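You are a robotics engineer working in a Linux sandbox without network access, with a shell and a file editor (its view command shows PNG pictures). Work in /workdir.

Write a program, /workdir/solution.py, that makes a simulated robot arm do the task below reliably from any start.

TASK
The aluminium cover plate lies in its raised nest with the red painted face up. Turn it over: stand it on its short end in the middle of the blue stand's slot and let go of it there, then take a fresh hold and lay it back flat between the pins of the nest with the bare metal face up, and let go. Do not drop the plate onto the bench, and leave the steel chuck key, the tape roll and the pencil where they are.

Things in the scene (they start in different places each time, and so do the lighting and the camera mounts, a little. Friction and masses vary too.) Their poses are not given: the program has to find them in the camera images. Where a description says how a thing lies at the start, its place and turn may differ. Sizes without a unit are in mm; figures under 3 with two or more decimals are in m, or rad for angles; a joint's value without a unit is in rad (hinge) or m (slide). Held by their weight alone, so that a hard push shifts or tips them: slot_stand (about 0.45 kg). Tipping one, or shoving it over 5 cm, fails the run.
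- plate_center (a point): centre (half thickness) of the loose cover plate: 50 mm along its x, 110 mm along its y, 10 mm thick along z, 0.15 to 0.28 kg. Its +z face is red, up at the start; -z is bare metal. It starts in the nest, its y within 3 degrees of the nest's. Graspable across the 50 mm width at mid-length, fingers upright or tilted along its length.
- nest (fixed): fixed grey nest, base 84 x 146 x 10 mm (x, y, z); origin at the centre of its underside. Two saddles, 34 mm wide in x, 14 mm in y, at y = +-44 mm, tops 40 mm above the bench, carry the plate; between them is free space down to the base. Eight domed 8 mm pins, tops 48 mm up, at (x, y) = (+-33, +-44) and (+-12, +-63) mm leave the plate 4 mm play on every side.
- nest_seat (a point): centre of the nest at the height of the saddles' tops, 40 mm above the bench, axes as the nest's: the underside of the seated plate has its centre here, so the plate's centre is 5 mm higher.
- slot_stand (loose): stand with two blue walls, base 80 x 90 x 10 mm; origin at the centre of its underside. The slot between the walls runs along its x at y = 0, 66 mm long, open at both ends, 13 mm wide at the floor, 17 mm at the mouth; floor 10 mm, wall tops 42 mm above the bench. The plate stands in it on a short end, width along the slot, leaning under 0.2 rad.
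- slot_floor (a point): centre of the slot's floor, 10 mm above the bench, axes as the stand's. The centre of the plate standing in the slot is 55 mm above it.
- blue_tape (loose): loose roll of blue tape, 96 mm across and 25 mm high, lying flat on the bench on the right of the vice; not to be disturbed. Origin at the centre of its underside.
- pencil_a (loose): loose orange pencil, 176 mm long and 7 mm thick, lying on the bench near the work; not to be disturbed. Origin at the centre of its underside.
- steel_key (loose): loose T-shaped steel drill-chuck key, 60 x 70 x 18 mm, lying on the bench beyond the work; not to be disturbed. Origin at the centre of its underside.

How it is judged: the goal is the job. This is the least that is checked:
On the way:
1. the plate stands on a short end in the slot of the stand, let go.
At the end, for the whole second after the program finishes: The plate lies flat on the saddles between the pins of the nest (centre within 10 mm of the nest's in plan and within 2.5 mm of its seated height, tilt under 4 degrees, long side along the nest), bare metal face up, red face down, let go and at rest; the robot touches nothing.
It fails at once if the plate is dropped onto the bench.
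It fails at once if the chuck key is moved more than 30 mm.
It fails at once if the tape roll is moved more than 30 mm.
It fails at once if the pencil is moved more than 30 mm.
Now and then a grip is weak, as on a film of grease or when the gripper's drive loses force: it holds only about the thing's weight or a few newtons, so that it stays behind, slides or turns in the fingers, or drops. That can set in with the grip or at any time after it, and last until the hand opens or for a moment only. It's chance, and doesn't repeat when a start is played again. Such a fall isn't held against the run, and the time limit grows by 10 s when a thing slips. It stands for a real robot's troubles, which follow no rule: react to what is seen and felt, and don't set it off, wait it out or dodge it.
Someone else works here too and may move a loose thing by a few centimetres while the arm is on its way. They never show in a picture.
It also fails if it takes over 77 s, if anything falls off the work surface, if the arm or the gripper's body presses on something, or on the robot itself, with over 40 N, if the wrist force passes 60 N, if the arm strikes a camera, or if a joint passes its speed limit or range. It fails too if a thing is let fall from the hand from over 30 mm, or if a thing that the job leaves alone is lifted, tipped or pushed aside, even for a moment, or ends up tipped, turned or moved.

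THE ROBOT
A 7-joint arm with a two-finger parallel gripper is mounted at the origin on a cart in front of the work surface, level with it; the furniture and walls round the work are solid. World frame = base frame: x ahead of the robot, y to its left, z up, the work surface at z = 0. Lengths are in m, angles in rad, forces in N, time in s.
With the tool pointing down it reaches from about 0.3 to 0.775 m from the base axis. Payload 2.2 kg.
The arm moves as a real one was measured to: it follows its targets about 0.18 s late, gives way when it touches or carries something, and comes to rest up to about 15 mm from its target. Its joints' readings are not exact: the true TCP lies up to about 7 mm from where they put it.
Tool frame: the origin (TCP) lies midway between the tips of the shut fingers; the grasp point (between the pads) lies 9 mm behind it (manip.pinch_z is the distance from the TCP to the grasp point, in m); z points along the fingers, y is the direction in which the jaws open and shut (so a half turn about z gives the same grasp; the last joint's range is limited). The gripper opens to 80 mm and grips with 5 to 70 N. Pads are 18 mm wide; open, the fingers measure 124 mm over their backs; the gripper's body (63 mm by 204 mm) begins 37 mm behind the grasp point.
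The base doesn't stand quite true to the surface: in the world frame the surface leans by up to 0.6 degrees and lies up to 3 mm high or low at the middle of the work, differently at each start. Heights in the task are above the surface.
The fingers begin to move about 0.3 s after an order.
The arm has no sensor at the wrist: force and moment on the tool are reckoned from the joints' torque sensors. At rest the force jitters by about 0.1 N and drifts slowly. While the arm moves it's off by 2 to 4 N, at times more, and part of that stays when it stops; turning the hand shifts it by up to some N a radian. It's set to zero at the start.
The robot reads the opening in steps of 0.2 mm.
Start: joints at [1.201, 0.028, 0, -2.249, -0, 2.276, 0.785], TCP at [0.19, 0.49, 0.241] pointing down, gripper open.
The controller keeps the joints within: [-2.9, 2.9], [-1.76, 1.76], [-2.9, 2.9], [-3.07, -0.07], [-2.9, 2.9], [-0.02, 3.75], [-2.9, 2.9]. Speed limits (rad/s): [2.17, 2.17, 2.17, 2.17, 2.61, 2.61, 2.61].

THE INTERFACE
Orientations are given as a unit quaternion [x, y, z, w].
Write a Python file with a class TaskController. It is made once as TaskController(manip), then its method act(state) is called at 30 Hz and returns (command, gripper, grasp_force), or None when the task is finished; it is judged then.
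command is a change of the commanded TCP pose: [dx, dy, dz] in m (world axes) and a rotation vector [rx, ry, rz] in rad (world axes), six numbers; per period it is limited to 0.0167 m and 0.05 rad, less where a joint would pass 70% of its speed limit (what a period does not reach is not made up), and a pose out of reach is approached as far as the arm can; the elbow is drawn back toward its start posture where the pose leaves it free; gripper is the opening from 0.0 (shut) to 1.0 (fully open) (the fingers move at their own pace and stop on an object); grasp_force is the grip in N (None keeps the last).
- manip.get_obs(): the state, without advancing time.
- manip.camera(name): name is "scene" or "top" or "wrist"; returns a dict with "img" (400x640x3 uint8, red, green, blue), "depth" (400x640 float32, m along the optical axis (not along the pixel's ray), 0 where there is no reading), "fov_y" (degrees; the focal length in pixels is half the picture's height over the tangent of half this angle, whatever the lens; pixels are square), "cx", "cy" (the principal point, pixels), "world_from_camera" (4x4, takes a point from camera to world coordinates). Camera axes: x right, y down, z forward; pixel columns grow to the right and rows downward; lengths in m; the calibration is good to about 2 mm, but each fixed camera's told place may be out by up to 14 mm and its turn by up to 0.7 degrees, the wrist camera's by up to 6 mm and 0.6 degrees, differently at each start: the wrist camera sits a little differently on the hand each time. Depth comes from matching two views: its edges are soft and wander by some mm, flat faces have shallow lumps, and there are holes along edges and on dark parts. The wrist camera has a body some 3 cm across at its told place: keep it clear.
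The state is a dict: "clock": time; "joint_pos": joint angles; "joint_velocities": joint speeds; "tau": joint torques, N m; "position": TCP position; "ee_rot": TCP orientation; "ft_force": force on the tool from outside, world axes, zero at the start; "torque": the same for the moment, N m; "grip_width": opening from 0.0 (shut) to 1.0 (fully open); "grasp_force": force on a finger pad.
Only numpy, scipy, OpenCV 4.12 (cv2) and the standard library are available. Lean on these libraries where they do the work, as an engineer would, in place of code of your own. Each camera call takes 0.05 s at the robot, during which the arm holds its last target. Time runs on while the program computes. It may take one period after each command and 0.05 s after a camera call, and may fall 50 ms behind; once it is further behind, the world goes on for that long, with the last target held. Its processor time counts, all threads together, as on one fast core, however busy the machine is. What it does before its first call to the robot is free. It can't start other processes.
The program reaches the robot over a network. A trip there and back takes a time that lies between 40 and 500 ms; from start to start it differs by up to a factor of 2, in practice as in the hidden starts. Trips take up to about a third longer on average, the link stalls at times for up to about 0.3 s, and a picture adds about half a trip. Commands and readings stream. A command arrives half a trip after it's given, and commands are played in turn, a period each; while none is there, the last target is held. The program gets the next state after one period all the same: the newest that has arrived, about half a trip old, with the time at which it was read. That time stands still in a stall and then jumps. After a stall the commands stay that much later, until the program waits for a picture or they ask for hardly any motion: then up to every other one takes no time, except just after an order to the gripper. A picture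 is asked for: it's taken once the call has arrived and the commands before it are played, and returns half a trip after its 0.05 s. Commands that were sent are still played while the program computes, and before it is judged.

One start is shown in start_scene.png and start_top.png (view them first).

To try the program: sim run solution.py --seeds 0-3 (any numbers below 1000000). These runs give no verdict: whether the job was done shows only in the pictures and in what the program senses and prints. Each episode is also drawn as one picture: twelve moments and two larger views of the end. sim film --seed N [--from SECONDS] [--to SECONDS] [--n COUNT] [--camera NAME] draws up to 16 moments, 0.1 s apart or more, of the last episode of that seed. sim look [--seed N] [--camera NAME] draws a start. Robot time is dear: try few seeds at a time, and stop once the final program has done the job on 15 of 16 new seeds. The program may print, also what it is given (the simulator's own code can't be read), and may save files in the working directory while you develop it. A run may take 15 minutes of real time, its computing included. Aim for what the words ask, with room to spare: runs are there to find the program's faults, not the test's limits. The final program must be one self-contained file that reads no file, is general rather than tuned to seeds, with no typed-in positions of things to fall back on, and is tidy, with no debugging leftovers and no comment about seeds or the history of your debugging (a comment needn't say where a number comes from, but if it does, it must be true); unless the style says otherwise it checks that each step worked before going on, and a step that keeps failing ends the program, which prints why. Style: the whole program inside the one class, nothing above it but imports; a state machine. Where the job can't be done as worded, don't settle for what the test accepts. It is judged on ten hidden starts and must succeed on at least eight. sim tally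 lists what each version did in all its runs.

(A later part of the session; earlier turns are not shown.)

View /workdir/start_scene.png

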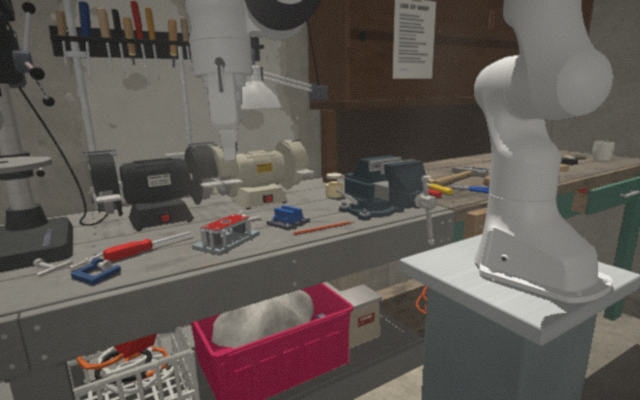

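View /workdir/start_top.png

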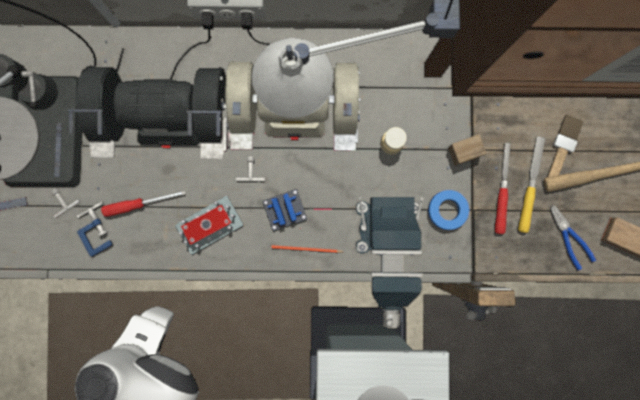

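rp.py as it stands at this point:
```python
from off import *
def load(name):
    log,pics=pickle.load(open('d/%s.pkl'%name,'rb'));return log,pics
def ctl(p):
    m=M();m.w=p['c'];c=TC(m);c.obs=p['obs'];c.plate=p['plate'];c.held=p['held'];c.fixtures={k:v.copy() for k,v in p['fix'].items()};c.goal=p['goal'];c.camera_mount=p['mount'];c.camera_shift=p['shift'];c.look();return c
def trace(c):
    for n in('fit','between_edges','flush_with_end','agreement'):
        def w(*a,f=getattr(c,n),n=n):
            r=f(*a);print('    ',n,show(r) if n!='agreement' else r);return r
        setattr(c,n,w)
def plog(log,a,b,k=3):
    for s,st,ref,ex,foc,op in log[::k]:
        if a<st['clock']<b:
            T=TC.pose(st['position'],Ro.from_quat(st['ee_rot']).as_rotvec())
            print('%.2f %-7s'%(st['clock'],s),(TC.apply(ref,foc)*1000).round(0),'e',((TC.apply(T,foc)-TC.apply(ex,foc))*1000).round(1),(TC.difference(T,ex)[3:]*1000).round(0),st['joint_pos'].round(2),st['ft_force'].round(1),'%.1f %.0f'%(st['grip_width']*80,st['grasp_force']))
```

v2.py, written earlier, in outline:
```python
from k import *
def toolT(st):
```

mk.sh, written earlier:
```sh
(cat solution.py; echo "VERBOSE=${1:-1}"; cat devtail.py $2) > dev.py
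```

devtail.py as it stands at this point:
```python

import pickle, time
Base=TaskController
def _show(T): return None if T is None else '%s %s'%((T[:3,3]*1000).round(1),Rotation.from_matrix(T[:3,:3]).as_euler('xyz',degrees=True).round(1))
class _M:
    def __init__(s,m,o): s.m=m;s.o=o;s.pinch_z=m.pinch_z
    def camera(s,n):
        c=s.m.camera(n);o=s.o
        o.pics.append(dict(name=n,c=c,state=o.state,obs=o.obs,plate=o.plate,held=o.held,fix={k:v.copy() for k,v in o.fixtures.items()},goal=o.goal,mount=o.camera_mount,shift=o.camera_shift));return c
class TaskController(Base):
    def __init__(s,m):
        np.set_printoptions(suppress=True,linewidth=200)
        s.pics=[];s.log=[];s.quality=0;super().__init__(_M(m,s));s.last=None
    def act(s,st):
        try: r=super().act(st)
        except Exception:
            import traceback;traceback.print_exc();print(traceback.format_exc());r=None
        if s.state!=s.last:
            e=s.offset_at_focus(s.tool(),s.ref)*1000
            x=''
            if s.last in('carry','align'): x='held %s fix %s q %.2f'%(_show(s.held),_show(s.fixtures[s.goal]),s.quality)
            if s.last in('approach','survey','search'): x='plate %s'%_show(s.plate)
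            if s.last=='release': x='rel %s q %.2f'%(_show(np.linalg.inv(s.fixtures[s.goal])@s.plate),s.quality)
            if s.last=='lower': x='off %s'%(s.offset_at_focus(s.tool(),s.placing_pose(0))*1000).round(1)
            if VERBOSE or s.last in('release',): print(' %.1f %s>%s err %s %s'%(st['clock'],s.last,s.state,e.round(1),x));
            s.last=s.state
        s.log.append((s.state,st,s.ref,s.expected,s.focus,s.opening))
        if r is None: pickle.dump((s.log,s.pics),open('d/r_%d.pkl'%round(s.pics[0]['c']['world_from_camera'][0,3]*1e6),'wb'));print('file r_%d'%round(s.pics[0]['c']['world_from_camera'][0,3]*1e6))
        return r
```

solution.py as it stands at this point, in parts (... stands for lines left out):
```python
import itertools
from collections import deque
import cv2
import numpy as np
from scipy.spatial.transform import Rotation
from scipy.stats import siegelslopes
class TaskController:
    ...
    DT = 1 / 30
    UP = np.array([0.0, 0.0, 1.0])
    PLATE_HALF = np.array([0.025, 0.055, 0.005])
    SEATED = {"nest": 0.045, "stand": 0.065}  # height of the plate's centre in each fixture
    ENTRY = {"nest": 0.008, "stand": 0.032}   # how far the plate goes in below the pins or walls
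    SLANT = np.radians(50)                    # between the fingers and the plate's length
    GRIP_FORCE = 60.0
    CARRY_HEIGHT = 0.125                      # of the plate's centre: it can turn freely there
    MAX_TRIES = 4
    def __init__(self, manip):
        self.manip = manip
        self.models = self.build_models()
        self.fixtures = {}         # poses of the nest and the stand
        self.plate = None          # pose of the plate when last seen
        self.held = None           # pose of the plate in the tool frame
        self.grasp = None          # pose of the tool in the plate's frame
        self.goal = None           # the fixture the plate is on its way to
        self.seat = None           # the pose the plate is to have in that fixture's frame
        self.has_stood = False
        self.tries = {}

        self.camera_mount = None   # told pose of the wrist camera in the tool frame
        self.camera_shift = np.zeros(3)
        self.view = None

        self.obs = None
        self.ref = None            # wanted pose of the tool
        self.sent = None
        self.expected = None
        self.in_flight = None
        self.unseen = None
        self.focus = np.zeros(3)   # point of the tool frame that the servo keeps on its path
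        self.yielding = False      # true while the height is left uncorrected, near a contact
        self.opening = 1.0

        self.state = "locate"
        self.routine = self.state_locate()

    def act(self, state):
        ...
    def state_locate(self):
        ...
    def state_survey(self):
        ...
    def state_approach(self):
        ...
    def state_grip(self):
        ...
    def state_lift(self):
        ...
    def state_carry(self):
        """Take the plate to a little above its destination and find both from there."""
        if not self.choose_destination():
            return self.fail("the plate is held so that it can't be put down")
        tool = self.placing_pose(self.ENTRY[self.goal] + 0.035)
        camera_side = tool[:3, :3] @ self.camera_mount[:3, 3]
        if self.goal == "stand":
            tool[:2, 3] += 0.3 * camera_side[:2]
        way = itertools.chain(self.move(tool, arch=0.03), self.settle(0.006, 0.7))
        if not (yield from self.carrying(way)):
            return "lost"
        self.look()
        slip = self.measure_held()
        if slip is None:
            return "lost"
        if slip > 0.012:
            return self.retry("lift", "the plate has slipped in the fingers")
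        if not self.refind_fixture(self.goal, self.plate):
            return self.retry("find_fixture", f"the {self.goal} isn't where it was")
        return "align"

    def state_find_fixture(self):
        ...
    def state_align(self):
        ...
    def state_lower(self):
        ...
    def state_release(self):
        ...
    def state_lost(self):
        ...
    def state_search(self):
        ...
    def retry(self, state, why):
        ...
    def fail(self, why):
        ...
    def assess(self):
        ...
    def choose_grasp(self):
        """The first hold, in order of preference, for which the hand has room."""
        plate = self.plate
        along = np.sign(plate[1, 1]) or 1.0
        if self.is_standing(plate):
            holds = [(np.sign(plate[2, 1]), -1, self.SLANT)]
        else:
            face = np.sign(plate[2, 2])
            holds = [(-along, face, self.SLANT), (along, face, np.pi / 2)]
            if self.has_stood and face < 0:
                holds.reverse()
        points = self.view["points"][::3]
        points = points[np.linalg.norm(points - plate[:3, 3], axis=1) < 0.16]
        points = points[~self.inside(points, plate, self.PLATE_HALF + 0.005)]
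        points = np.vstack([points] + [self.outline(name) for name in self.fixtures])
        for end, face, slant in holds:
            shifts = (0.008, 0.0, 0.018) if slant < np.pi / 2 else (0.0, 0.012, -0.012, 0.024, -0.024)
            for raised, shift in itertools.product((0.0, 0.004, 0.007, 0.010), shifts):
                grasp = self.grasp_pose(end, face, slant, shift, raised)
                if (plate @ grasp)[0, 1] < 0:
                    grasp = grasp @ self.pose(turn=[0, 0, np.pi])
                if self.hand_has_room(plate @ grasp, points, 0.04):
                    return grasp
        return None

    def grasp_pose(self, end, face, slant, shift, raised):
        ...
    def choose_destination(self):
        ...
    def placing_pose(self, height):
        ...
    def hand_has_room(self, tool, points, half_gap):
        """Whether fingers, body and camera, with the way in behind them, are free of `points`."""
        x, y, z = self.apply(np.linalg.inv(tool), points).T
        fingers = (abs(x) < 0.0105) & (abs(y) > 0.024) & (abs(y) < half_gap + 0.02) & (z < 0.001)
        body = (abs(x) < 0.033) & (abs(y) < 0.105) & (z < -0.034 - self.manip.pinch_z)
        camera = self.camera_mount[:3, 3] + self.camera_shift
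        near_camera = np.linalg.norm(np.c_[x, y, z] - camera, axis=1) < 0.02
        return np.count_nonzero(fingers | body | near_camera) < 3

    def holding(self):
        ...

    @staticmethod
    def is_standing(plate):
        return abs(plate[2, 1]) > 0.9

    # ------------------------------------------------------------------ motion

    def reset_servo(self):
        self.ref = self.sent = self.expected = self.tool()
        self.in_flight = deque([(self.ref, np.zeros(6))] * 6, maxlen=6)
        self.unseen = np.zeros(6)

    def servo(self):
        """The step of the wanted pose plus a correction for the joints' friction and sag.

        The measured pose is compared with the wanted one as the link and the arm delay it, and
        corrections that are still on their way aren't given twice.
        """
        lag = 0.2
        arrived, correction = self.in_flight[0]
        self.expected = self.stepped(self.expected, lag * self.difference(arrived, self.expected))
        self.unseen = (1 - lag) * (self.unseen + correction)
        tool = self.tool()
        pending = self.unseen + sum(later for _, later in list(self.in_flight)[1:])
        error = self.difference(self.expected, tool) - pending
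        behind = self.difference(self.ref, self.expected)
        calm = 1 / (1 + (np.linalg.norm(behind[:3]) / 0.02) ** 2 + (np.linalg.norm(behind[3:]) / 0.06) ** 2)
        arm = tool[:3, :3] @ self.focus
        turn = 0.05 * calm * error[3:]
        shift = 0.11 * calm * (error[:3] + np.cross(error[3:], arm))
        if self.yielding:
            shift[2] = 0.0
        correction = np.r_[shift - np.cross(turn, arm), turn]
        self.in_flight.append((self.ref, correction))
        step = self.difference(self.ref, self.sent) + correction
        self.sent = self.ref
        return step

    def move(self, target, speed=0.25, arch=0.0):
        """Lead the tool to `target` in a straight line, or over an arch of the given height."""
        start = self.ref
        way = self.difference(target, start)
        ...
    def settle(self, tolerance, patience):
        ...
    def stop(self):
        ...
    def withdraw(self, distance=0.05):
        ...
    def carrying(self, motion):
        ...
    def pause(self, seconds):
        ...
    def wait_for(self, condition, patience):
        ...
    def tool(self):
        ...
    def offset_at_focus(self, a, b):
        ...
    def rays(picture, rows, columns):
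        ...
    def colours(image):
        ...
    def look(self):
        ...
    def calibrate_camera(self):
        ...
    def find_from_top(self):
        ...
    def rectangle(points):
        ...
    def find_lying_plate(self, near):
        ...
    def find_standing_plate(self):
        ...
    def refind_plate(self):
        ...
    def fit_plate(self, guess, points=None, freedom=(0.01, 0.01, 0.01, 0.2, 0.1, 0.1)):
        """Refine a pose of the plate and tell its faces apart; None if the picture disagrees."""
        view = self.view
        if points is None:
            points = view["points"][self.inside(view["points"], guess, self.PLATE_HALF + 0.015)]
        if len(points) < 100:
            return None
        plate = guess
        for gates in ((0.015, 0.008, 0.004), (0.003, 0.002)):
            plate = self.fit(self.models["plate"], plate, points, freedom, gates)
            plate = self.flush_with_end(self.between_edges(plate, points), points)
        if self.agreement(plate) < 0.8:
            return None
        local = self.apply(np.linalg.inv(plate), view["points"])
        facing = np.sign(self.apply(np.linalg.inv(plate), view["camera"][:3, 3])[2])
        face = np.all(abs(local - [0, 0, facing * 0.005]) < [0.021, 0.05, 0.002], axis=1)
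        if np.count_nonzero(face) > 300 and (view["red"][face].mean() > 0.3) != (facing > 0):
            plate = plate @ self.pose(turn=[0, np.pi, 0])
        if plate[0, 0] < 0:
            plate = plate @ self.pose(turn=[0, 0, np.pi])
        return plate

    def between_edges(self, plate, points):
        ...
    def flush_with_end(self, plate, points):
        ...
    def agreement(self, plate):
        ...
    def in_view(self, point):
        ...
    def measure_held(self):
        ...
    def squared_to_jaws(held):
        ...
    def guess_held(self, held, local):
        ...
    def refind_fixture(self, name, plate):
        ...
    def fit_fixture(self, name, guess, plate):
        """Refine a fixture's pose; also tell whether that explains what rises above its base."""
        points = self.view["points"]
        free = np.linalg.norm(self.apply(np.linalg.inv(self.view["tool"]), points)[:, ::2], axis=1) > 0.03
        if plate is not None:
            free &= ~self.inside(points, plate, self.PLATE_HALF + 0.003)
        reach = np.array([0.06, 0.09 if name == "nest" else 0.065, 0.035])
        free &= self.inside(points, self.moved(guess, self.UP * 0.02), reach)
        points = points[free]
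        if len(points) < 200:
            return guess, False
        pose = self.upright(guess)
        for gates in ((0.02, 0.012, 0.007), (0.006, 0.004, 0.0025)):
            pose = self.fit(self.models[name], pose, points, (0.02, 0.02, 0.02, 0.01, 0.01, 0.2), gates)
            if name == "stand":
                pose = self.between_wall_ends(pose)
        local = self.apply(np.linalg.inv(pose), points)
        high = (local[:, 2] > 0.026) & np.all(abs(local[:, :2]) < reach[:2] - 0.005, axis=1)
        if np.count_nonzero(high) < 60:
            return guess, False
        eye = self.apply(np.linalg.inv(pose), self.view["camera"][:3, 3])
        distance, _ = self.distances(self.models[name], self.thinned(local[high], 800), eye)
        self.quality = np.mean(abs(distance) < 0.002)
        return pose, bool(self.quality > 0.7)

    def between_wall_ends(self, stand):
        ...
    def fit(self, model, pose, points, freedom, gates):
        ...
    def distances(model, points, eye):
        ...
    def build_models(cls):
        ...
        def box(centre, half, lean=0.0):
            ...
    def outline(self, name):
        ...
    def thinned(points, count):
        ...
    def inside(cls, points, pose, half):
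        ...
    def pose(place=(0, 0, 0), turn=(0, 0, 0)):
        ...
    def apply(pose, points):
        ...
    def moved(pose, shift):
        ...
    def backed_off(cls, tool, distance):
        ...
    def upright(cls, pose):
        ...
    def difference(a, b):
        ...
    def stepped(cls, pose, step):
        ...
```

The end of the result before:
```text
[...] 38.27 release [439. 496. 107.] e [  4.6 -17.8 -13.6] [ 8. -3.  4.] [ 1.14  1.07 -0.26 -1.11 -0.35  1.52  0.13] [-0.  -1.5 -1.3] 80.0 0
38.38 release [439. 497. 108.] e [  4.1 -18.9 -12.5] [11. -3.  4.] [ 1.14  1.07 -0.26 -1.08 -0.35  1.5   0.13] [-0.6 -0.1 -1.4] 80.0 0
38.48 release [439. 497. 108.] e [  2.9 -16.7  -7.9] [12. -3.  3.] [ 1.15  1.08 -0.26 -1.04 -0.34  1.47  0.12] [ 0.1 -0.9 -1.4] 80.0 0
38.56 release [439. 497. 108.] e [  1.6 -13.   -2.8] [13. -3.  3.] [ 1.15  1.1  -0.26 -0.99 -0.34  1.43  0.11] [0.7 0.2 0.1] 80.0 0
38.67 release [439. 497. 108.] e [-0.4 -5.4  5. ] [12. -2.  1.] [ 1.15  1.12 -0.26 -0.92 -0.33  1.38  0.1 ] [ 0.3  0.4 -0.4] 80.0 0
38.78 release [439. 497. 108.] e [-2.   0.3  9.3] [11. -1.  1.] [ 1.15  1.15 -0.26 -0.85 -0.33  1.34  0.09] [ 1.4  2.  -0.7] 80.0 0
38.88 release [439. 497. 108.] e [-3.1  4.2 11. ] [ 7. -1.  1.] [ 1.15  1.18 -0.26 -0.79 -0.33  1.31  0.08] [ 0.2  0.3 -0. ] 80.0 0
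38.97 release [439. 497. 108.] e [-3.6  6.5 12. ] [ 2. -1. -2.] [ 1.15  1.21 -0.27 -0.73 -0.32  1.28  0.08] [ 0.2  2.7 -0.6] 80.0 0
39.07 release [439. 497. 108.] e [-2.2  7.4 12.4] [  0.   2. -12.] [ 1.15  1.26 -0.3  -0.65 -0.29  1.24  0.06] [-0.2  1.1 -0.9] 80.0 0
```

```bash
cd /workdir; rm -f d/looks.txt; for s in $(seq 100 159); do sim look --seed $s --camera top >> d/looks.txt; done; cat > dist.py <<'E'
from rp import *
log,pics=load('r_230265');top=pics[1]['c'];ref=cv2.cvtColor(top['img'],cv2.COLOR_RGB2GRAY)
sift=cv2.SIFT_create();mask=np.zeros_like(ref);mask[120:285,:]=255;k0,d0=sift.detectAndCompute(ref,mask)
def reach(p,yaw,lean):
    R=tool(yaw,lean);w=p-R[:,2]*(.2104);best=9
    for a in np.linspace(0,6.28,60): best=min(best,np.linalg.norm(w+.088*(np.cos(a)*R[:,0]+np.sin(a)*R[:,1])-[0,0,.333]))
    return best
out=[]
for l in open('d/looks.txt'):
    im=cv2.imread(l.split()[-1]);g=cv2.cvtColor(im,cv2.COLOR_BGR2GRAY);k,d=sift.detectAndCompute(g,None)
    mt=[a for a,b in cv2.BFMatcher().knnMatch(d,d0,k=2) if a.distance<.8*b.distance]
    H,_=cv2.estimateAffinePartial2D(np.float32([k[a.queryIdx].pt for a in mt]),np.float32([k0[a.trainIdx].pt for a in mt]),ransacReprojThreshold=2)
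    m=M();m.top=dict(top,img=cv2.warpAffine(im[...,::-1].copy(),H,(640,400)));c=TC(m)
    if not c.find_from_top(): print('FAIL',l);continue
    r=[]
    for n in('nest','stand'):
        T=c.fixtures[n];p=T[:3,3]+[.017,-.016,0];yaw=np.arctan2(T[1,0],T[0,0]);r+=[p[0],p[1],yaw,reach(p+[0,0,.073 if n=='stand' else .045],yaw,np.radians(50 if n=='stand' else 40))]
    out.append(r)
out=np.array(out);print(out[np.argsort(out[:,7])].round(3));print(np.linalg.norm(out[:,:2]-out[:,4:6],axis=1).min(), reach(np.array([.447,.46,.073]),.13,np.radians(50)))
E
python3 dist.py
```

```text
[[0.523 0.397 0.415 0.625 0.457 0.221 0.502 0.452]
 [0.471 0.446 0.101 0.667 0.465 0.209 0.445 0.458]
 [0.5   0.404 0.206 0.641 0.482 0.224 0.502 0.471]
 [0.45  0.432 0.471 0.6   0.46  0.199 0.284 0.473]
 [0.472 0.425 0.116 0.65  0.485 0.213 0.446 0.474]
 [0.486 0.438 0.459 0.627 0.457 0.238 0.364 0.485]
 [0.456 0.401 0.473 0.579 0.506 0.217 0.502 0.485]
 [0.454 0.418 0.422 0.597 0.457 0.204 0.208 0.486]
 [0.484 0.456 0.421 0.645 0.482 0.217 0.376 0.486]
 [0.444 0.482 0.173 0.673 0.48  0.235 0.418 0.49 ]
 [0.512 0.398 0.472 0.612 0.457 0.239 0.303 0.495]
 [0.437 0.371 0.481 0.543 0.507 0.227 0.408 0.506]
 [0.452 0.492 0.304 0.671 0.451 0.306 0.482 0.512]
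 [0.487 0.42  0.254 0.639 0.501 0.222 0.305 0.514]
 [0.438 0.396 0.295 0.586 0.539 0.22  0.418 0.524]
 [0.478 0.442 0.2   0.657 0.516 0.269 0.502 0.525]
 [0.452 0.418 0.337 0.607 0.49  0.227 0.193 0.527]
 [0.468 0.393 0.347 0.595 0.519 0.205 0.248 0.527]
 [0.484 0.456 0.286 0.662 0.501 0.242 0.305 0.528]
 [0.481 0.385 0.42  0.588 0.568 0.196 0.331 0.547]
 [0.448 0.403 0.295 0.598 0.554 0.236 0.409 0.547]
 [0.507 0.412 0.363 0.632 0.577 0.247 0.55  0.549]
 [0.437 0.49  0.194 0.674 0.481 0.283 0.216 0.555]
 [0.517 0.219 0.409 0.503 0.443 0.387 0.549 0.561]
 [0.451 0.507 0.511 0.658 0.522 0.264 0.215 0.571]
 [0.505 0.393 0.363 0.617 0.58  0.202 0.227 0.577]
 [0.423 0.465 0.163 0.649 0.513 0.309 0.229 0.594]
 [0.523 0.243 0.246 0.542 0.455 0.412 0.481 0.599]
 [0.534 0.292 0.156 0.592 0.433 0.426 0.481 0.6  ]
 [0.571 0.247 0.22  0.586 0.458 0.408 0.399 0.61 ]
 [0.531 0.214 0.119 0.548 0.447 0.442 0.482 0.62 ]
 [0.506 0.253 0.184 0.543 0.445 0.433 0.424 0.62 ]
 [0.487 0.333 0.515 0.541 0.43  0.461 0.523 0.622]
 [0.546 0.25  0.341 0.552 0.515 0.407 0.523 0.623]
 [0.501 0.255 0.518 0.498 0.45  0.418 0.303 0.628]
 [0.489 0.267 0.458 0.504 0.444 0.463 0.523 0.63 ]
 [0.541 0.221 0.384 0.525 0.441 0.423 0.28  0.631]
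 [0.463 0.252 0.362 0.488 0.455 0.464 0.55  0.632]
 [0.476 0.229 0.532 0.462 0.442 0.463 0.476 0.637]
 [0.521 0.286 0.179 0.576 0.424 0.456 0.369 0.637]
 [0.503 0.265 0.213 0.545 0.45  0.462 0.48  0.639]
 [0.487 0.298 0.312 0.543 0.458 0.448 0.331 0.654]
 [0.465 0.24  0.372 0.48  0.437 0.488 0.482 0.654]
 [0.475 0.251 0.547 0.473 0.482 0.439 0.331 0.659]
 [0.502 0.233 0.194 0.526 0.471 0.415 0.146 0.66 ]
 [0.551 0.238 0.239 0.562 0.457 0.451 0.248 0.667]
 [0.476 0.304 0.457 0.521 0.424 0.49  0.348 0.67 ]
 [0.476 0.255 0.387 0.496 0.42  0.484 0.291 0.671]
 [0.503 0.27  0.505 0.511 0.458 0.442 0.162 0.672]
 [0.519 0.235 0.394 0.515 0.426 0.482 0.275 0.674]
 [0.476 0.27  0.247 0.524 0.464 0.474 0.347 0.676]
 [0.483 0.294 0.132 0.559 0.427 0.483 0.221 0.683]
 [0.558 0.314 0.17  0.623 0.452 0.472 0.234 0.684]
 [0.482 0.27  0.233 0.53  0.475 0.448 0.172 0.686]
 [0.515 0.207 0.1   0.533 0.441 0.481 0.208 0.69 ]
 [0.473 0.308 0.357 0.534 0.439 0.484 0.175 0.696]
 [0.495 0.281 0.147 0.557 0.437 0.471 0.072 0.696]
 [0.564 0.322 0.173 0.632 0.432 0.489 0.175 0.697]
 [0.441 0.285 0.278 0.506 0.439 0.499 0.165 0.71 ]
 [0.491 0.275 0.373 0.523 0.473 0.485 0.147 0.718]]
0.1401107340174712 0.6853951335702817
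```

```bash
cd /workdir; cat >> dist.py <<'E'
np.save('d/out.npy',out)
E
python3 dist.py >/dev/null; cat > clr.py <<'E'
from rp import *
from v2 import scat
log,pics=load('r_230265');top=dict(pics[1]['c']);top['depth']=cv2.medianBlur(top['depth'],3)
P=pts(top)[top['depth']>0]+[.017,-.016,0]
b=P[(abs(P[:,2])<.03)&(P[:,0]>.38)&(P[:,0]<.6)&(abs(P[:,1]-.3)<.3)];print('bench',np.median(b[:,2]));P[:,2]-=np.median(b[:,2])
P=P[(P[:,2]>.062)&(P[:,0]>.28)]
out=np.load('d/out.npy')
def clear(g,yaw,lean):
    R=tool(yaw,np.radians(lean));x,y,z=((P-g)@R).T;d=-z
    box=np.linalg.norm(np.maximum(np.c_[abs(x)-.028,abs(y)-.102,abs(d-.07)-.033],0),axis=1)
    cyl=np.linalg.norm(np.maximum(np.c_[np.hypot(x,y)-.046,abs(d-.185)-.085],0),axis=1)
    return int(1000*box.min()),int(1000*cyl.min())
for r in out[np.argsort(np.minimum(out[:,1],out[:,5]))]:
    n=np.r_[r[:2],.045];s=np.r_[r[4:6],.075]
    row=[clear(n,r[2],-t) for t in(40,45,50)]+[clear(n,r[2],t) for t in (40,45)]+[clear(s,r[6],t) for t in(-40,-45,-50,42,50)]
    if np.min(row)<30: print(r[[0,1,2,4,5,6,7]].round(2),'nB',*row[:3],'nA',*row[3:5],'sB',*row[5:8],'sA',*row[8:])
im=scat(-P[:,1]*1000,P[:,0]*1000,(-800,100,100),1100,cv2.applyColorMap(np.clip(P[:,2]*900,0,255).astype('u1'),cv2.COLORMAP_TURBO)[:,0])
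im=cv2.erode(im*0+np.where((im==200).all(-1,keepdims=True),255,im).astype('u1'),np.ones((3,3)))
for r in out:
    for k,col in((0,(0,0,255)),(4,(255,0,0))): cv2.circle(im,(int((800-r[k+1]*1000)*1100/900),int(1100-(r[k]*1000-100)*1100/900)),3,col,-1)
cv2.imwrite('d/f.png',im[200:950])
E
python3 clr.py
```

View /workdir/d/f.png

```text
bench -0.0008655510461537119
[0.48 0.38 0.42 0.57 0.2  0.33 0.55] nB (17, 77) (17, 77) (17, 77) nA (39, 115) (41, 124) sB (11, 35) (8, 27) (2, 20) sA (22, 79) (16, 72)
[0.45 0.43 0.47 0.46 0.2  0.28 0.47] nB (30, 86) (27, 83) (28, 80) nA (88, 116) (91, 130) sB (47, 41) (40, 31) (35, 22) sA (103, 118) (102, 115)
[0.51 0.39 0.36 0.58 0.2  0.23 0.58] nB (0, 58) (0, 59) (0, 58) nA (15, 101) (18, 104) sB (1, 33) (1, 25) (0, 18) sA (7, 61) (8, 52)
[0.45 0.42 0.42 0.46 0.2  0.21 0.49] nB (28, 88) (28, 86) (28, 85) nA (74, 114) (77, 129) sB (59, 39) (54, 27) (48, 16) sA (100, 119) (99, 117)
[0.47 0.39 0.35 0.52 0.21 0.25 0.53] nB (30, 89) (30, 89) (30, 89) nA (49, 119) (51, 131) sB (39, 73) (33, 63) (28, 52) sA (46, 109) (42, 105)
[0.52 0.21 0.1  0.44 0.48 0.21 0.69] nB (22, 51) (15, 37) (10, 23) nA (36, 95) (33, 92) sB (62, 119) (58, 115) (53, 111) sA (102, 161) (97, 157)
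[0.53 0.21 0.12 0.45 0.44 0.48 0.62] nB (21, 61) (13, 48) (6, 34) nA (21, 79) (17, 76) sB (47, 96) (41, 92) (34, 88) sA (106, 114) (111, 134)
[0.48 0.46 0.42 0.48 0.22 0.38 0.49] nB (4, 54) (0, 50) (0, 46) nA (76, 147) (80, 145) sB (53, 73) (48, 65) (44, 57) sA (81, 117) (81, 114)
[0.46 0.4  0.47 0.51 0.22 0.5  0.49] nB (29, 88) (29, 86) (29, 85) nA (71, 98) (74, 111) sB (51, 78) (46, 70) (42, 61) sA (63, 128) (63, 124)
[0.44 0.4  0.3  0.54 0.22 0.42 0.52] nB (61, 119) (61, 118) (61, 118) nA (76, 107) (78, 122) sB (26, 57) (25, 49) (25, 41) sA (29, 101) (29, 99)
[0.54 0.22 0.38 0.44 0.42 0.28 0.63] nB (26, 42) (26, 33) (26, 25) nA (25, 86) (25, 85) sB (54, 117) (52, 115) (51, 112) sA (88, 123) (91, 143)
[0.52 0.4  0.41 0.46 0.22 0.5  0.45] nB (0, 41) (0, 41) (0, 36) nA (9, 90) (12, 94) sB (50, 73) (46, 65) (42, 58) sA (106, 94) (107, 95)
[0.49 0.42 0.25 0.5  0.22 0.3  0.51] nB (9, 68) (9, 67) (9, 67) nA (34, 121) (37, 124) sB (63, 82) (56, 73) (49, 60) sA (58, 125) (58, 119)
[0.5  0.4  0.21 0.48 0.22 0.5  0.47] nB (2, 67) (2, 67) (2, 69) nA (14, 99) (16, 102) sB (56, 89) (51, 81) (48, 70) sA (83, 107) (83, 105)
[0.45 0.4  0.3  0.55 0.24 0.41 0.55] nB (49, 106) (49, 106) (49, 106) nA (68, 119) (70, 133) sB (8, 51) (7, 40) (5, 32) sA (9, 85) (9, 78)
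[0.55 0.24 0.24 0.46 0.45 0.25 0.67] nB (21, 47) (21, 39) (21, 31) nA (1, 63) (1, 61) sB (41, 100) (37, 97) (34, 94) sA (85, 155) (89, 158)
[0.49 0.44 0.46 0.46 0.24 0.36 0.48] nB (0, 52) (0, 48) (0, 46) nA (64, 141) (68, 146) sB (78, 75) (73, 64) (68, 53) sA (96, 90) (94, 90)
[0.51 0.4  0.47 0.46 0.24 0.3  0.49] nB (0, 42) (0, 42) (0, 41) nA (20, 103) (24, 107) sB (84, 71) (78, 59) (73, 47) sA (92, 95) (89, 96)
[0.48 0.46 0.29 0.5  0.24 0.31 0.53] nB (6, 64) (3, 61) (4, 58) nA (63, 137) (67, 133) sB (64, 96) (64, 86) (63, 75) sA (52, 114) (50, 109)
[0.52 0.24 0.25 0.45 0.41 0.48 0.6 ] nB (46, 71) (46, 63) (46, 55) nA (27, 85) (27, 81) sB (35, 94) (31, 91) (28, 88) sA (86, 96) (90, 116)
[0.51 0.41 0.36 0.58 0.25 0.55 0.55] nB (0, 46) (0, 45) (0, 45) nA (23, 107) (26, 110) sB (0, 11) (0, 7) (0, 0) sA (0, 72) (0, 65)
[0.57 0.25 0.22 0.46 0.41 0.4  0.61] nB (1, 39) (1, 29) (1, 19) nA (0, 43) (0, 40) sB (34, 98) (32, 96) (31, 93) sA (75, 107) (80, 127)
[0.55 0.25 0.34 0.51 0.41 0.52 0.62] nB (15, 52) (15, 41) (15, 30) nA (8, 70) (8, 66) sB (0, 35) (0, 31) (0, 31) sA (46, 122) (52, 127)
[0.48 0.25 0.55 0.48 0.44 0.33 0.66] nB (73, 94) (73, 81) (70, 68) nA (77, 108) (79, 108) sB (15, 74) (12, 70) (7, 67) sA (68, 151) (73, 151)
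[0.45 0.51 0.51 0.52 0.26 0.22 0.57] nB (61, 83) (54, 72) (47, 62) nA (99, 159) (99, 159) sB (47, 95) (46, 89) (46, 79) sA (23, 82) (20, 76)
[0.5  0.26 0.21 0.45 0.46 0.48 0.64] nB (50, 91) (52, 78) (55, 64) nA (30, 90) (29, 88) sB (49, 93) (42, 87) (35, 82) sA (116, 131) (119, 151)
[0.48 0.44 0.2  0.52 0.27 0.5  0.53] nB (17, 76) (17, 74) (17, 73) nA (49, 135) (52, 136) sB (33, 55) (34, 57) (33, 50) sA (38, 105) (38, 102)
[0.48 0.27 0.23 0.48 0.45 0.17 0.69] nB (64, 85) (65, 70) (66, 57) nA (50, 109) (50, 107) sB (25, 89) (22, 86) (21, 83) sA (66, 145) (70, 136)
[0.48 0.27 0.25 0.46 0.47 0.35 0.68] nB (69, 83) (70, 69) (71, 55) nA (57, 115) (57, 114) sB (40, 89) (34, 84) (28, 79) sA (93, 153) (91, 150)
[0.49 0.28 0.37 0.47 0.49 0.15 0.72] nB (51, 97) (51, 88) (51, 76) nA (49, 107) (49, 107) sB (36, 94) (33, 90) (28, 86) sA (72, 128) (65, 122)
[0.49 0.28 0.15 0.44 0.47 0.07 0.7 ] nB (50, 91) (52, 75) (54, 60) nA (28, 88) (28, 86) sB (68, 131) (67, 128) (66, 126) sA (99, 160) (99, 151)
[0.52 0.29 0.18 0.42 0.46 0.37 0.64] nB (24, 95) (27, 84) (29, 73) nA (4, 63) (4, 61) sB (70, 124) (64, 120) (59, 116) sA (122, 126) (127, 147)
[0.53 0.29 0.16 0.43 0.43 0.48 0.6 ] nB (14, 88) (18, 79) (21, 67) nA (0, 49) (0, 46) sB (56, 111) (50, 107) (45, 103) sA (110, 95) (114, 117)
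[0.49 0.3  0.31 0.46 0.45 0.33 0.65] nB (48, 100) (48, 102) (48, 89) nA (42, 102) (42, 102) sB (38, 94) (33, 90) (28, 87) sA (89, 144) (94, 163)
[0.42 0.47 0.16 0.51 0.31 0.23 0.59] nB (72, 131) (71, 129) (71, 128) nA (104, 161) (106, 172) sB (25, 83) (25, 88) (25, 95) sA (11, 81) (11, 78)
[0.56 0.31 0.17 0.45 0.47 0.23 0.68] nB (0, 55) (0, 60) (0, 55) nA (0, 23) (0, 21) sB (50, 106) (46, 102) (41, 99) sA (98, 157) (93, 152)
[0.56 0.32 0.17 0.43 0.49 0.18 0.7 ] nB (0, 46) (0, 53) (0, 51) nA (0, 20) (0, 18) sB (73, 131) (69, 127) (66, 124) sA (104, 164) (101, 160)
[0.49 0.33 0.51 0.43 0.46 0.52 0.62] nB (24, 63) (24, 64) (24, 66) nA (37, 96) (39, 99) sB (66, 109) (59, 103) (53, 97) sA (134, 116) (139, 137)
```

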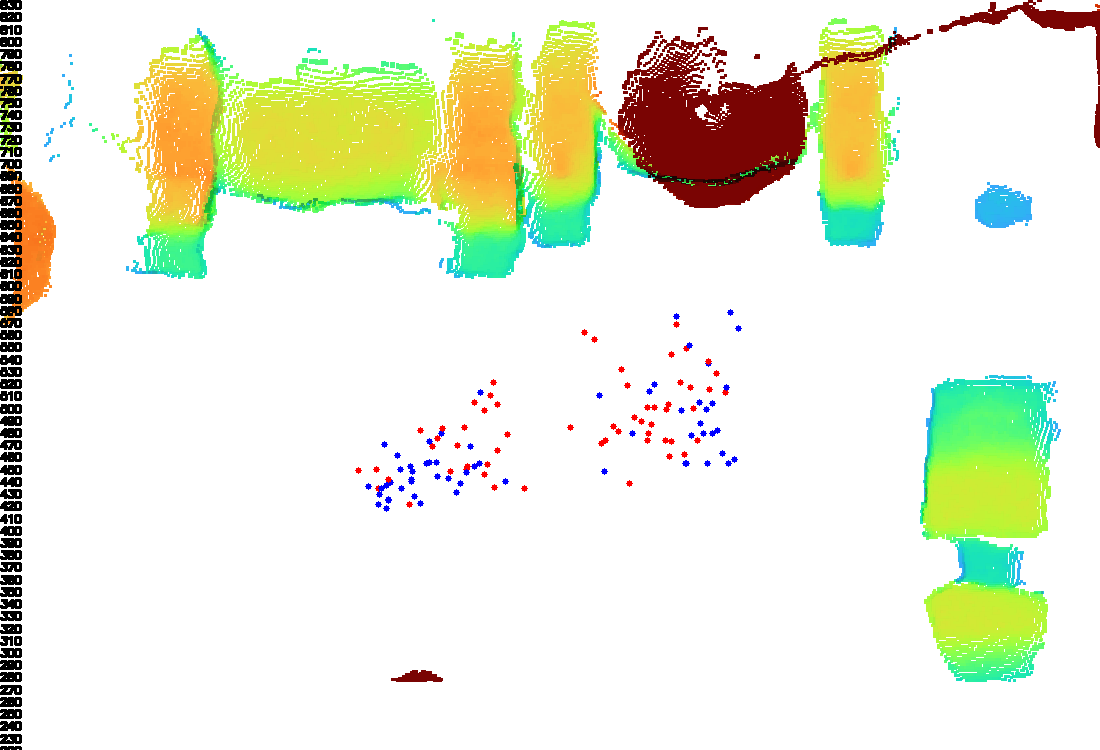

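```bash
cd /workdir; python3 - <<'E'
import numpy as np,cv2
out=np.load('d/out.npy');L=[l.split()[-1] for l in open('d/looks.txt')]
idx=list(np.argsort(-np.maximum(out[:,0],out[:,4]))[:7])+list(np.argsort(-(out[:,0]*(out[:,1]>.35)))[:2])
ims=[]
for i in idx:
    print(100+i,out[i].round(2));im=cv2.resize(cv2.imread(L[i])[90:300,120:420],None,fx=1.6,fy=1.6);cv2.putText(im,str(100+i),(5,20),0,.7,(0,255,255),2);ims.append(im)
cv2.imwrite('d/f.png',np.vstack([np.hstack(ims[i:i+3]) for i in (0,3,6)]))
print('reach',[(100+i,out[i,7].round(3)) for i in np.argsort(-out[:,7])[:5]])
print('close',[(100+i,np.linalg.norm(out[i,:2]-out[i,4:6]).round(3),out[i,1]>out[i,5]) for i in np.argsort(np.linalg.norm(out[:,:2]-out[:,4:6],axis=1))[:6]])
print('vice',[(100+i,out[i,[0,1,4,5]].round(2)) for i in np.argsort(np.minimum(out[:,1],out[:,5]))[:7]])
E
```

View /workdir/d/f.png

```text
101 [0.51 0.39 0.36 0.62 0.58 0.2  0.23 0.58]
158 [0.51 0.41 0.36 0.63 0.58 0.25 0.55 0.55]
146 [0.57 0.25 0.22 0.59 0.46 0.41 0.4  0.61]
114 [0.48 0.38 0.42 0.59 0.57 0.2  0.33 0.55]
140 [0.56 0.32 0.17 0.63 0.43 0.49 0.18 0.7 ]
104 [0.56 0.31 0.17 0.62 0.45 0.47 0.23 0.68]
147 [0.45 0.4  0.3  0.6  0.55 0.24 0.41 0.55]
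151 [0.52 0.4  0.41 0.62 0.46 0.22 0.5  0.45]
115 [0.51 0.4  0.47 0.61 0.46 0.24 0.3  0.49]
reach [(np.int64(143), np.float64(0.718)), (np.int64(150), np.float64(0.71)), (np.int64(140), np.float64(0.697)), (np.int64(119), np.float64(0.696)), (np.int64(113), np.float64(0.696))]
close [(np.int64(126), np.float64(0.14), np.False_), (np.int64(105), np.float64(0.153), np.False_), (np.int64(133), np.float64(0.16), np.False_), (np.int64(103), np.float64(0.16), np.True_), (np.int64(125), np.float64(0.168), np.False_), (np.int64(115), np.float64(0.169), np.True_)]
vice [(np.int64(114), array([0.48, 0.38, 0.57, 0.2 ])), (np.int64(129), array([0.45, 0.43, 0.46, 0.2 ])), (np.int64(101), array([0.51, 0.39, 0.58, 0.2 ])), (np.int64(148), array([0.45, 0.42, 0.46, 0.2 ])), (np.int64(152), array([0.47, 0.39, 0.52, 0.21])), (np.int64(139), array([0.52, 0.21, 0.44, 0.48])), (np.int64(156), array([0.47, 0.45, 0.46, 0.21]))]
```

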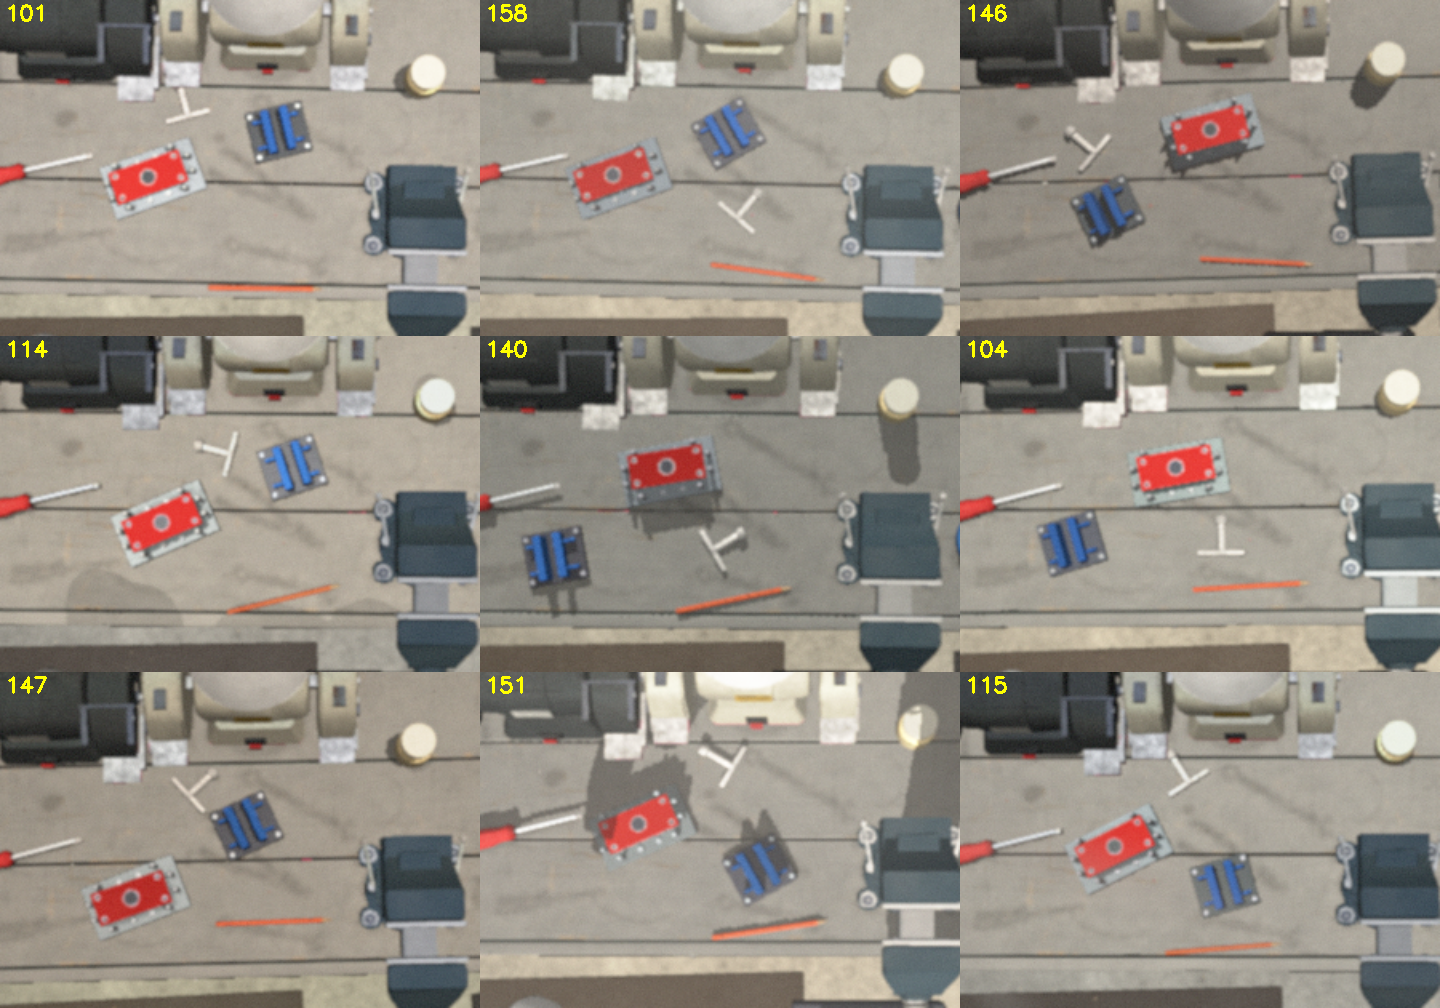

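```bash
cd /workdir; python3 - <<'E'
s=open('/workdir/solution.py').read()
def rep(a,b):
    global s
    assert s.count(a)==1,a
    s=s.replace(a,b)
a=s.index('    def reset_servo');b=s.index('    def move(')
s=s[:a]+'''    def reset_servo(self):
        self.ref = self.sent = self.expected = self.tool()
        self.trail = deque([self.ref] * 18, maxlen=18)
        self.corrections = deque([np.zeros(6)] * 16, maxlen=16)

    def servo(self):
        """The step of the wanted pose plus a correction for the joints' friction and sag.

        The link's delay varies, so the measured pose is compared with the nearest of the poses
        the arm could have reached by now. Corrections still on their way aren't given twice.
        """
        tool = self.tool()
        self.trail.append(self.stepped(self.trail[-1], 0.2 * self.difference(self.ref, self.trail[-1])))
        due = np.array(self.trail)[:-3]
        misfit = (due - tool)[:, :3] * [0.1, 0.1, 0.1, 1.0]
        self.expected = due[np.linalg.norm(misfit, axis=(1, 2)).argmin()]
        unseen = np.clip(np.linspace(0, 2, len(self.corrections)), 0, 1) @ np.array(self.corrections)
        error = self.difference(self.expected, tool) - unseen
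        pace = np.linalg.norm(self.difference(self.trail[-1], self.trail[0]) / np.repeat([0.04, 0.15], 3))
        arm = tool[:3, :3] @ self.focus
        turn = 0.05 / (1 + pace ** 2) * error[3:]
        shift = 0.12 / (1 + pace ** 2) * (error[:3] + np.cross(error[3:], arm))
        if self.yielding:
            shift[2] = 0.0
        self.corrections.append(np.r_[shift - np.cross(turn, arm), turn])
        step = self.difference(self.ref, self.sent) + self.corrections[-1]
        self.sent = self.ref
        return step

'''+s[b:]
rep("        self.in_flight = None\n        self.unseen = None\n","        self.trail = None\n        self.corrections = None\n")
rep('''        points = points[np.linalg.norm(points - plate[:3, 3], axis=1) < 0.16]
''','''        points = points[np.linalg.norm(points - plate[:3, 3], axis=1) < 0.16]
        points = points[~self.inside(points, self.view["tool"], [0.03, 0.08, 0.035])]
''')
rep('''            points = view["points"][self.inside(view["points"], guess, self.PLATE_HALF + 0.015)]
''','''            near = self.inside(view["points"], guess, self.PLATE_HALF + 0.015)
            points = view["points"][near & ~view["blue"]]
''')
rep("self.quality > 0.7","self.quality > 0.85")
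rep("np.radians(50)  ","np.radians(45)  ")
rep("(0.008, 0.0, 0.018)","(0.01, 0.0, 0.018)")
rep("(abs(x) < 0.033) & (abs(y) < 0.105) & (z < -0.034","(abs(x) < 0.026) & (abs(y) < 0.105) & (z < -0.036")
rep("tool[:2, 3] += 0.3 * camera_side[:2]","tool[:2, 3] += 0.1 * camera_side[:2]")
open('/workdir/solution.py','w').write(s)
E
sed -i "s/round(s.pics\[0\]\['c'\]\['world_from_camera'\]\[0,3\]\*1e6)/round(s.pics[1]['c']['world_from_camera'][0,3]*1e6)/g" devtail.py
sh mk.sh; for s in 140 158 151 143; do sim run dev.py --seeds $s; done
```

```text
seed 140: ran (43.64 s)
  peaks (forces smoothed over 0.04 s; joint_speed as a share of its limit): {'wrist_N': 8.75, 'joint_speed': 0.67}; upsets: ['slot_stand was moved 17 mm at 1.3 s']
  printed:
     0.0 None>survey err [-0.1  0.   0. ] 
     3.1 survey>approach err [-5.7 -1.7 -0.3] plate [559.6 314.8  42.4] [-1.2 -0.   9.7]
     4.5 approach>grip err [-0.6 -0.5  1.4] plate [559.9 314.4  43.3] [-1.1 -0.2 10.4]
     8.4 grip>lift err [ 1.8  0.7 -0.1] 
     9.5 lift>carry err [ 11.8   5.1 -43.4] 
     12.6 carry>align err [ 3.8 -2.4 -0.5] held [14.3 -0.   4.4] [134.9  -0.   90. ] fix [435.7 481.4   2. ] [-0.4 -1.2 11.7] q 0.99
     14.8 align>lower err [ 2.3  1.9 -2.3] held [14.9 -0.   4.9] [134.9  -0.   90. ] fix [434.6 481.7   2.1] [-0.3 -1.2 11.7] q 0.99
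    18.4 s: the plate caught on the stand; going on with 'lift'
     18.4 lower>lift err [-0.3 -2.1 17.6] off [-0.2 -2.1 12.5]
     19.4 lift>carry err [  2.9   0.2 -28.1] 
     20.3 carry>align err [ 0.7  3.7 -0.3] held [14.2  0.   4.6] [135.7  -0.   90. ] fix [435.  482.    2.3] [-0.4 -1.1 11.6] q 0.99
     22.5 align>lower err [ 1.2  2.  -2.4] held [13.1 -0.   3.6] [135.7   0.   90. ] fix [434.5 482.2   2.2] [-0.3 -1.2 11.7] q 1.00
    27.9 s: the plate caught on the stand; going on with 'lift'
     27.9 lower>lift err [-0.2  0.2 19.8] off [-0.1  0.2 14.7]
     28.6 lift>carry err [  0.6   1.2 -23.4] 
     29.5 carry>align err [ 1.3  1.  -4.8] held [13.7 -0.   4.1] [135.6   0.   90. ] fix [435.1 482.1   2.3] [-0.4 -1.2 11.5] q 1.00
     31.7 align>lower err [ 0.3  2.  -2.8] held [13.4 -0.   3.8] [135.6   0.   90. ] fix [434.7 482.3   2.2] [-0.3 -1.3 11.6] q 1.00
    34.5 s: the plate caught on the stand; going on with 'lift'
     34.5 lower>lift err [-1.5 -3.1 -0.3] off [-1.8 -3.1 14.9]
     35.1 lift>carry err [  1.4   2.5 -26.2] 
     35.9 carry>align err [-2.1 -3.4  0.7] held [13.5  0.   4. ] [135.6   0.   90. ] fix [435.8 481.5   2.4] [-0.4 -1.4 11.6] q 0.99
     38.0 align>lower err [ 1.9  2.1 -1.4] held [12.9 -0.   3.4] [135.7   0.   90. ] fix [434.7 482.2   2.2] [-0.4 -1.2 11.6] q 1.00
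    42.2 s: giving up: the plate caught on the stand, 4 times over
     42.2 lower>failed err [-0.8 -2.2 -0.7] off [-1.2 -2.2 15.3]
    file r_409735
seed 140 drawn, picture: /workdir/pics/film_9_140.png
1 run
seed 158: ran (61.43 s, 0.12 s of it while the program computed)
  peaks (forces smoothed over 0.04 s; joint_speed as a share of its limit): {'wrist_N': 7.06, 'joint_speed': 0.67}; upsets: ['slot_stand was moved 27 mm at 2.2 s']
  printed:
     0.0 None>survey err [-0.1  0.   0. ] 
     3.5 survey>approach err [-11.5   8.    6.7] plate [505.6 401.9  42.5] [-1.5 -0.3 21. ]
     5.8 approach>grip err [-0.2  1.7  0.4] plate [506.  409.1  48.1] [-0.8 -1.1 21.2]
     9.8 grip>lift err [ 1.   1.1 -0.3] 
     10.8 lift>carry err [  6.    5.6 -44. ] 
     12.3 carry>align err [-4.4 -4.1 -8. ] held [-11.6  -0.   -9.2] [-179.9    0.    90. ] fix [505.3 408.7   3.1] [-0.9 -1.1 21.3] q 0.99
     14.5 align>lower err [-2.2 -2.   4.7] held [-11.7  -0.   -9.2] [-179.9    0.    90. ] fix [504.8 408.7   3.1] [-0.9 -1.1 21.2] q 1.00
     17.2 lower>release err [ 0.2  0.3 -0.5] off [0.2 0.3 0.5]
    19.7 s: the plate needs another hold; going on with 'approach'
     19.7 release>approach err [ 3.2  2.6 -4. ] rel [ 1.6  0.1 45.2] [ 0.  -0.   0.1] q 0.98
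     22.5 approach>grip err [-3.1 -2.5  3.5] plate [504.2 405.7  44.1] [-1.4 -0.3 20.1]
     26.7 grip>lift err [ 0.6  1.4 -0.3] 
     27.7 lift>carry err [  7.8   7.6 -57.6] 
     30.9 carry>align err [-7.7  0.8  0.8] held [ 8.3 -0.  -2.6] [134.8   0.   90. ] fix [565.5 221.    2.5] [-0.5 -1.  32.2] q 0.99
     33.6 align>lower err [ 3.6  2.6 -1.2] held [ 8.7 -0.  -2.2] [134.8   0.   90. ] fix [563.9 221.2   2.4] [-0.7 -0.7 32.2] q 1.00
     38.6 lower>release err [ 1.5 -0.2  0.2] off [ 1.5 -0.2  0.5]
    40.9 s: the plate stands in the slot
     40.9 release>approach err [ 7.9  2.2 -1.4] rel [ 2.  -1.3 64.9] [-90.2  -0.2   0.3] q 0.99
     44.6 approach>grip err [-2.4  1.4  3.9] plate [566.1 215.5  64.1] [-91.6   0.1  31.8]
     48.5 grip>lift err [ 0.6  0.2 -1.4] 
     49.4 lift>carry err [  4.6   0.7 -23.8] 
     52.6 carry>align err [ 1.6 -4.7  3.3] held [-4.4  0.  -2.7] [44.2 -0.  90. ] fix [506.4 409.9   3.6] [-0.7 -1.1 22. ] q 1.00
     54.8 align>lower err [0.4 0.4 2.9] held [-4.4  0.  -2.7] [44.2 -0.  90. ] fix [505.8 410.1   3.7] [-0.7 -1.1 22. ] q 1.00
     57.2 lower>release err [-0.5 -0.9 -0.4] off [-0.5 -0.9  0.7]
    59.6 s: the plate lies in the nest, bare face up
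     59.6 release>done err [1.7 1.9 0.1] rel [-0.5 -1.1 45.1] [-180.    -0.5   -1.2] q 0.97
    file r_395315
seed 158 drawn, picture: /workdir/pics/film_10_158.png
1 run
seed 151: stopped at 4.77 s: the arm or the gripper's body pressed on something with over 40 N (gripper body/arm wrist3 on bench_grinder_c15) (4.77 s, 0.06 s of it while the program computed)
  peaks (forces smoothed over 0.04 s; joint_speed as a share of its limit): {'wrist_N': 41.6, 'joint_speed': 0.67}
  printed:
     0.0 None>survey err [-0.1  0.   0. ] 
     3.0 survey>approach err [-9.1  0.9  0.3] plate [517.6 385.7  40.6] [-1.8 -0.6 24.1]
seed 151 drawn, picture: /workdir/pics/film_11_151.png
1 run
seed 143: ran (42.03 s, 0.07 s of it while the program computed)
  peaks (forces smoothed over 0.04 s; joint_speed as a share of its limit): {'wrist_N': 5.01, 'joint_speed': 0.67}
  printed:
     0.0 None>survey err [-0.1  0.   0. ] 
     3.2 survey>approach err [-6.6 -2.3 -0.3] plate [486.7 264.2  43.9] [-1.  -0.2 21.9]
     5.0 approach>grip err [-0.5 -1.7 -1.8] plate [487.2 265.5  44.3] [-1.  -0.4 22.2]
     8.9 grip>lift err [ 1.1 -0.1 -0.4] 
     9.9 lift>carry err [  8.7   3.9 -34.8] 
     12.9 carry>align err [ 1.1 -3.5 -0.9] held [ 9.8  0.  -0.4] [134.8  -0.   90. ] fix [475.4 485.8   7.1] [-0.7 -1.5  9.1] q 0.99
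     15.0 align>lower err [1.  2.  0.6] held [10.4 -0.   0.2] [134.9  -0.   90. ] fix [474.8 486.5   7.4] [-0.5 -1.6  9. ] q 0.99
     18.6 lower>release err [-0.2 -1.6 -0.5] off [-0.2 -1.6 -0.2]
    20.9 s: the plate stands in the slot
     20.9 release>approach err [-5.5 -8.8 -3. ] rel [ 3.3 -0.2 63.3] [-89.7  -0.   -0. ] q 0.99
     24.7 approach>grip err [-7.1 -4.5 -3.2] plate [475.6 483.   68. ] [-90.8  -1.    8.7]
     28.9 grip>lift err [ 0.2  0.2 -0.7] 
     29.8 lift>carry err [  3.8   0.8 -51.6] 
     33.0 carry>align err [-5.4 -1.8 -0.8] held [-5.4 -0.  -1.5] [45. -0. 90.] fix [491.2 275.4   3.9] [-0.1 -1.  23.3] q 0.99
     35.2 align>lower err [ 0.1 -0.2  3. ] held [-5.6  0.  -1.8] [44.7 -0.  90. ] fix [491.  275.6   3.8] [-0.1 -1.  23.3] q 1.00
     37.9 lower>release err [-1.1 -1.  -0.6] off [-1.1 -1.  -0.3]
    40.2 s: the plate lies in the nest, bare face up
     40.2 release>done err [ 2.9  0.8 -1.1] rel [ 1.4 -0.2 44.3] [-179.8    0.1   -0.3] q 0.97
    file r_419947
seed 143 drawn, picture: /workdir/pics/film_12_143.png
1 run
```

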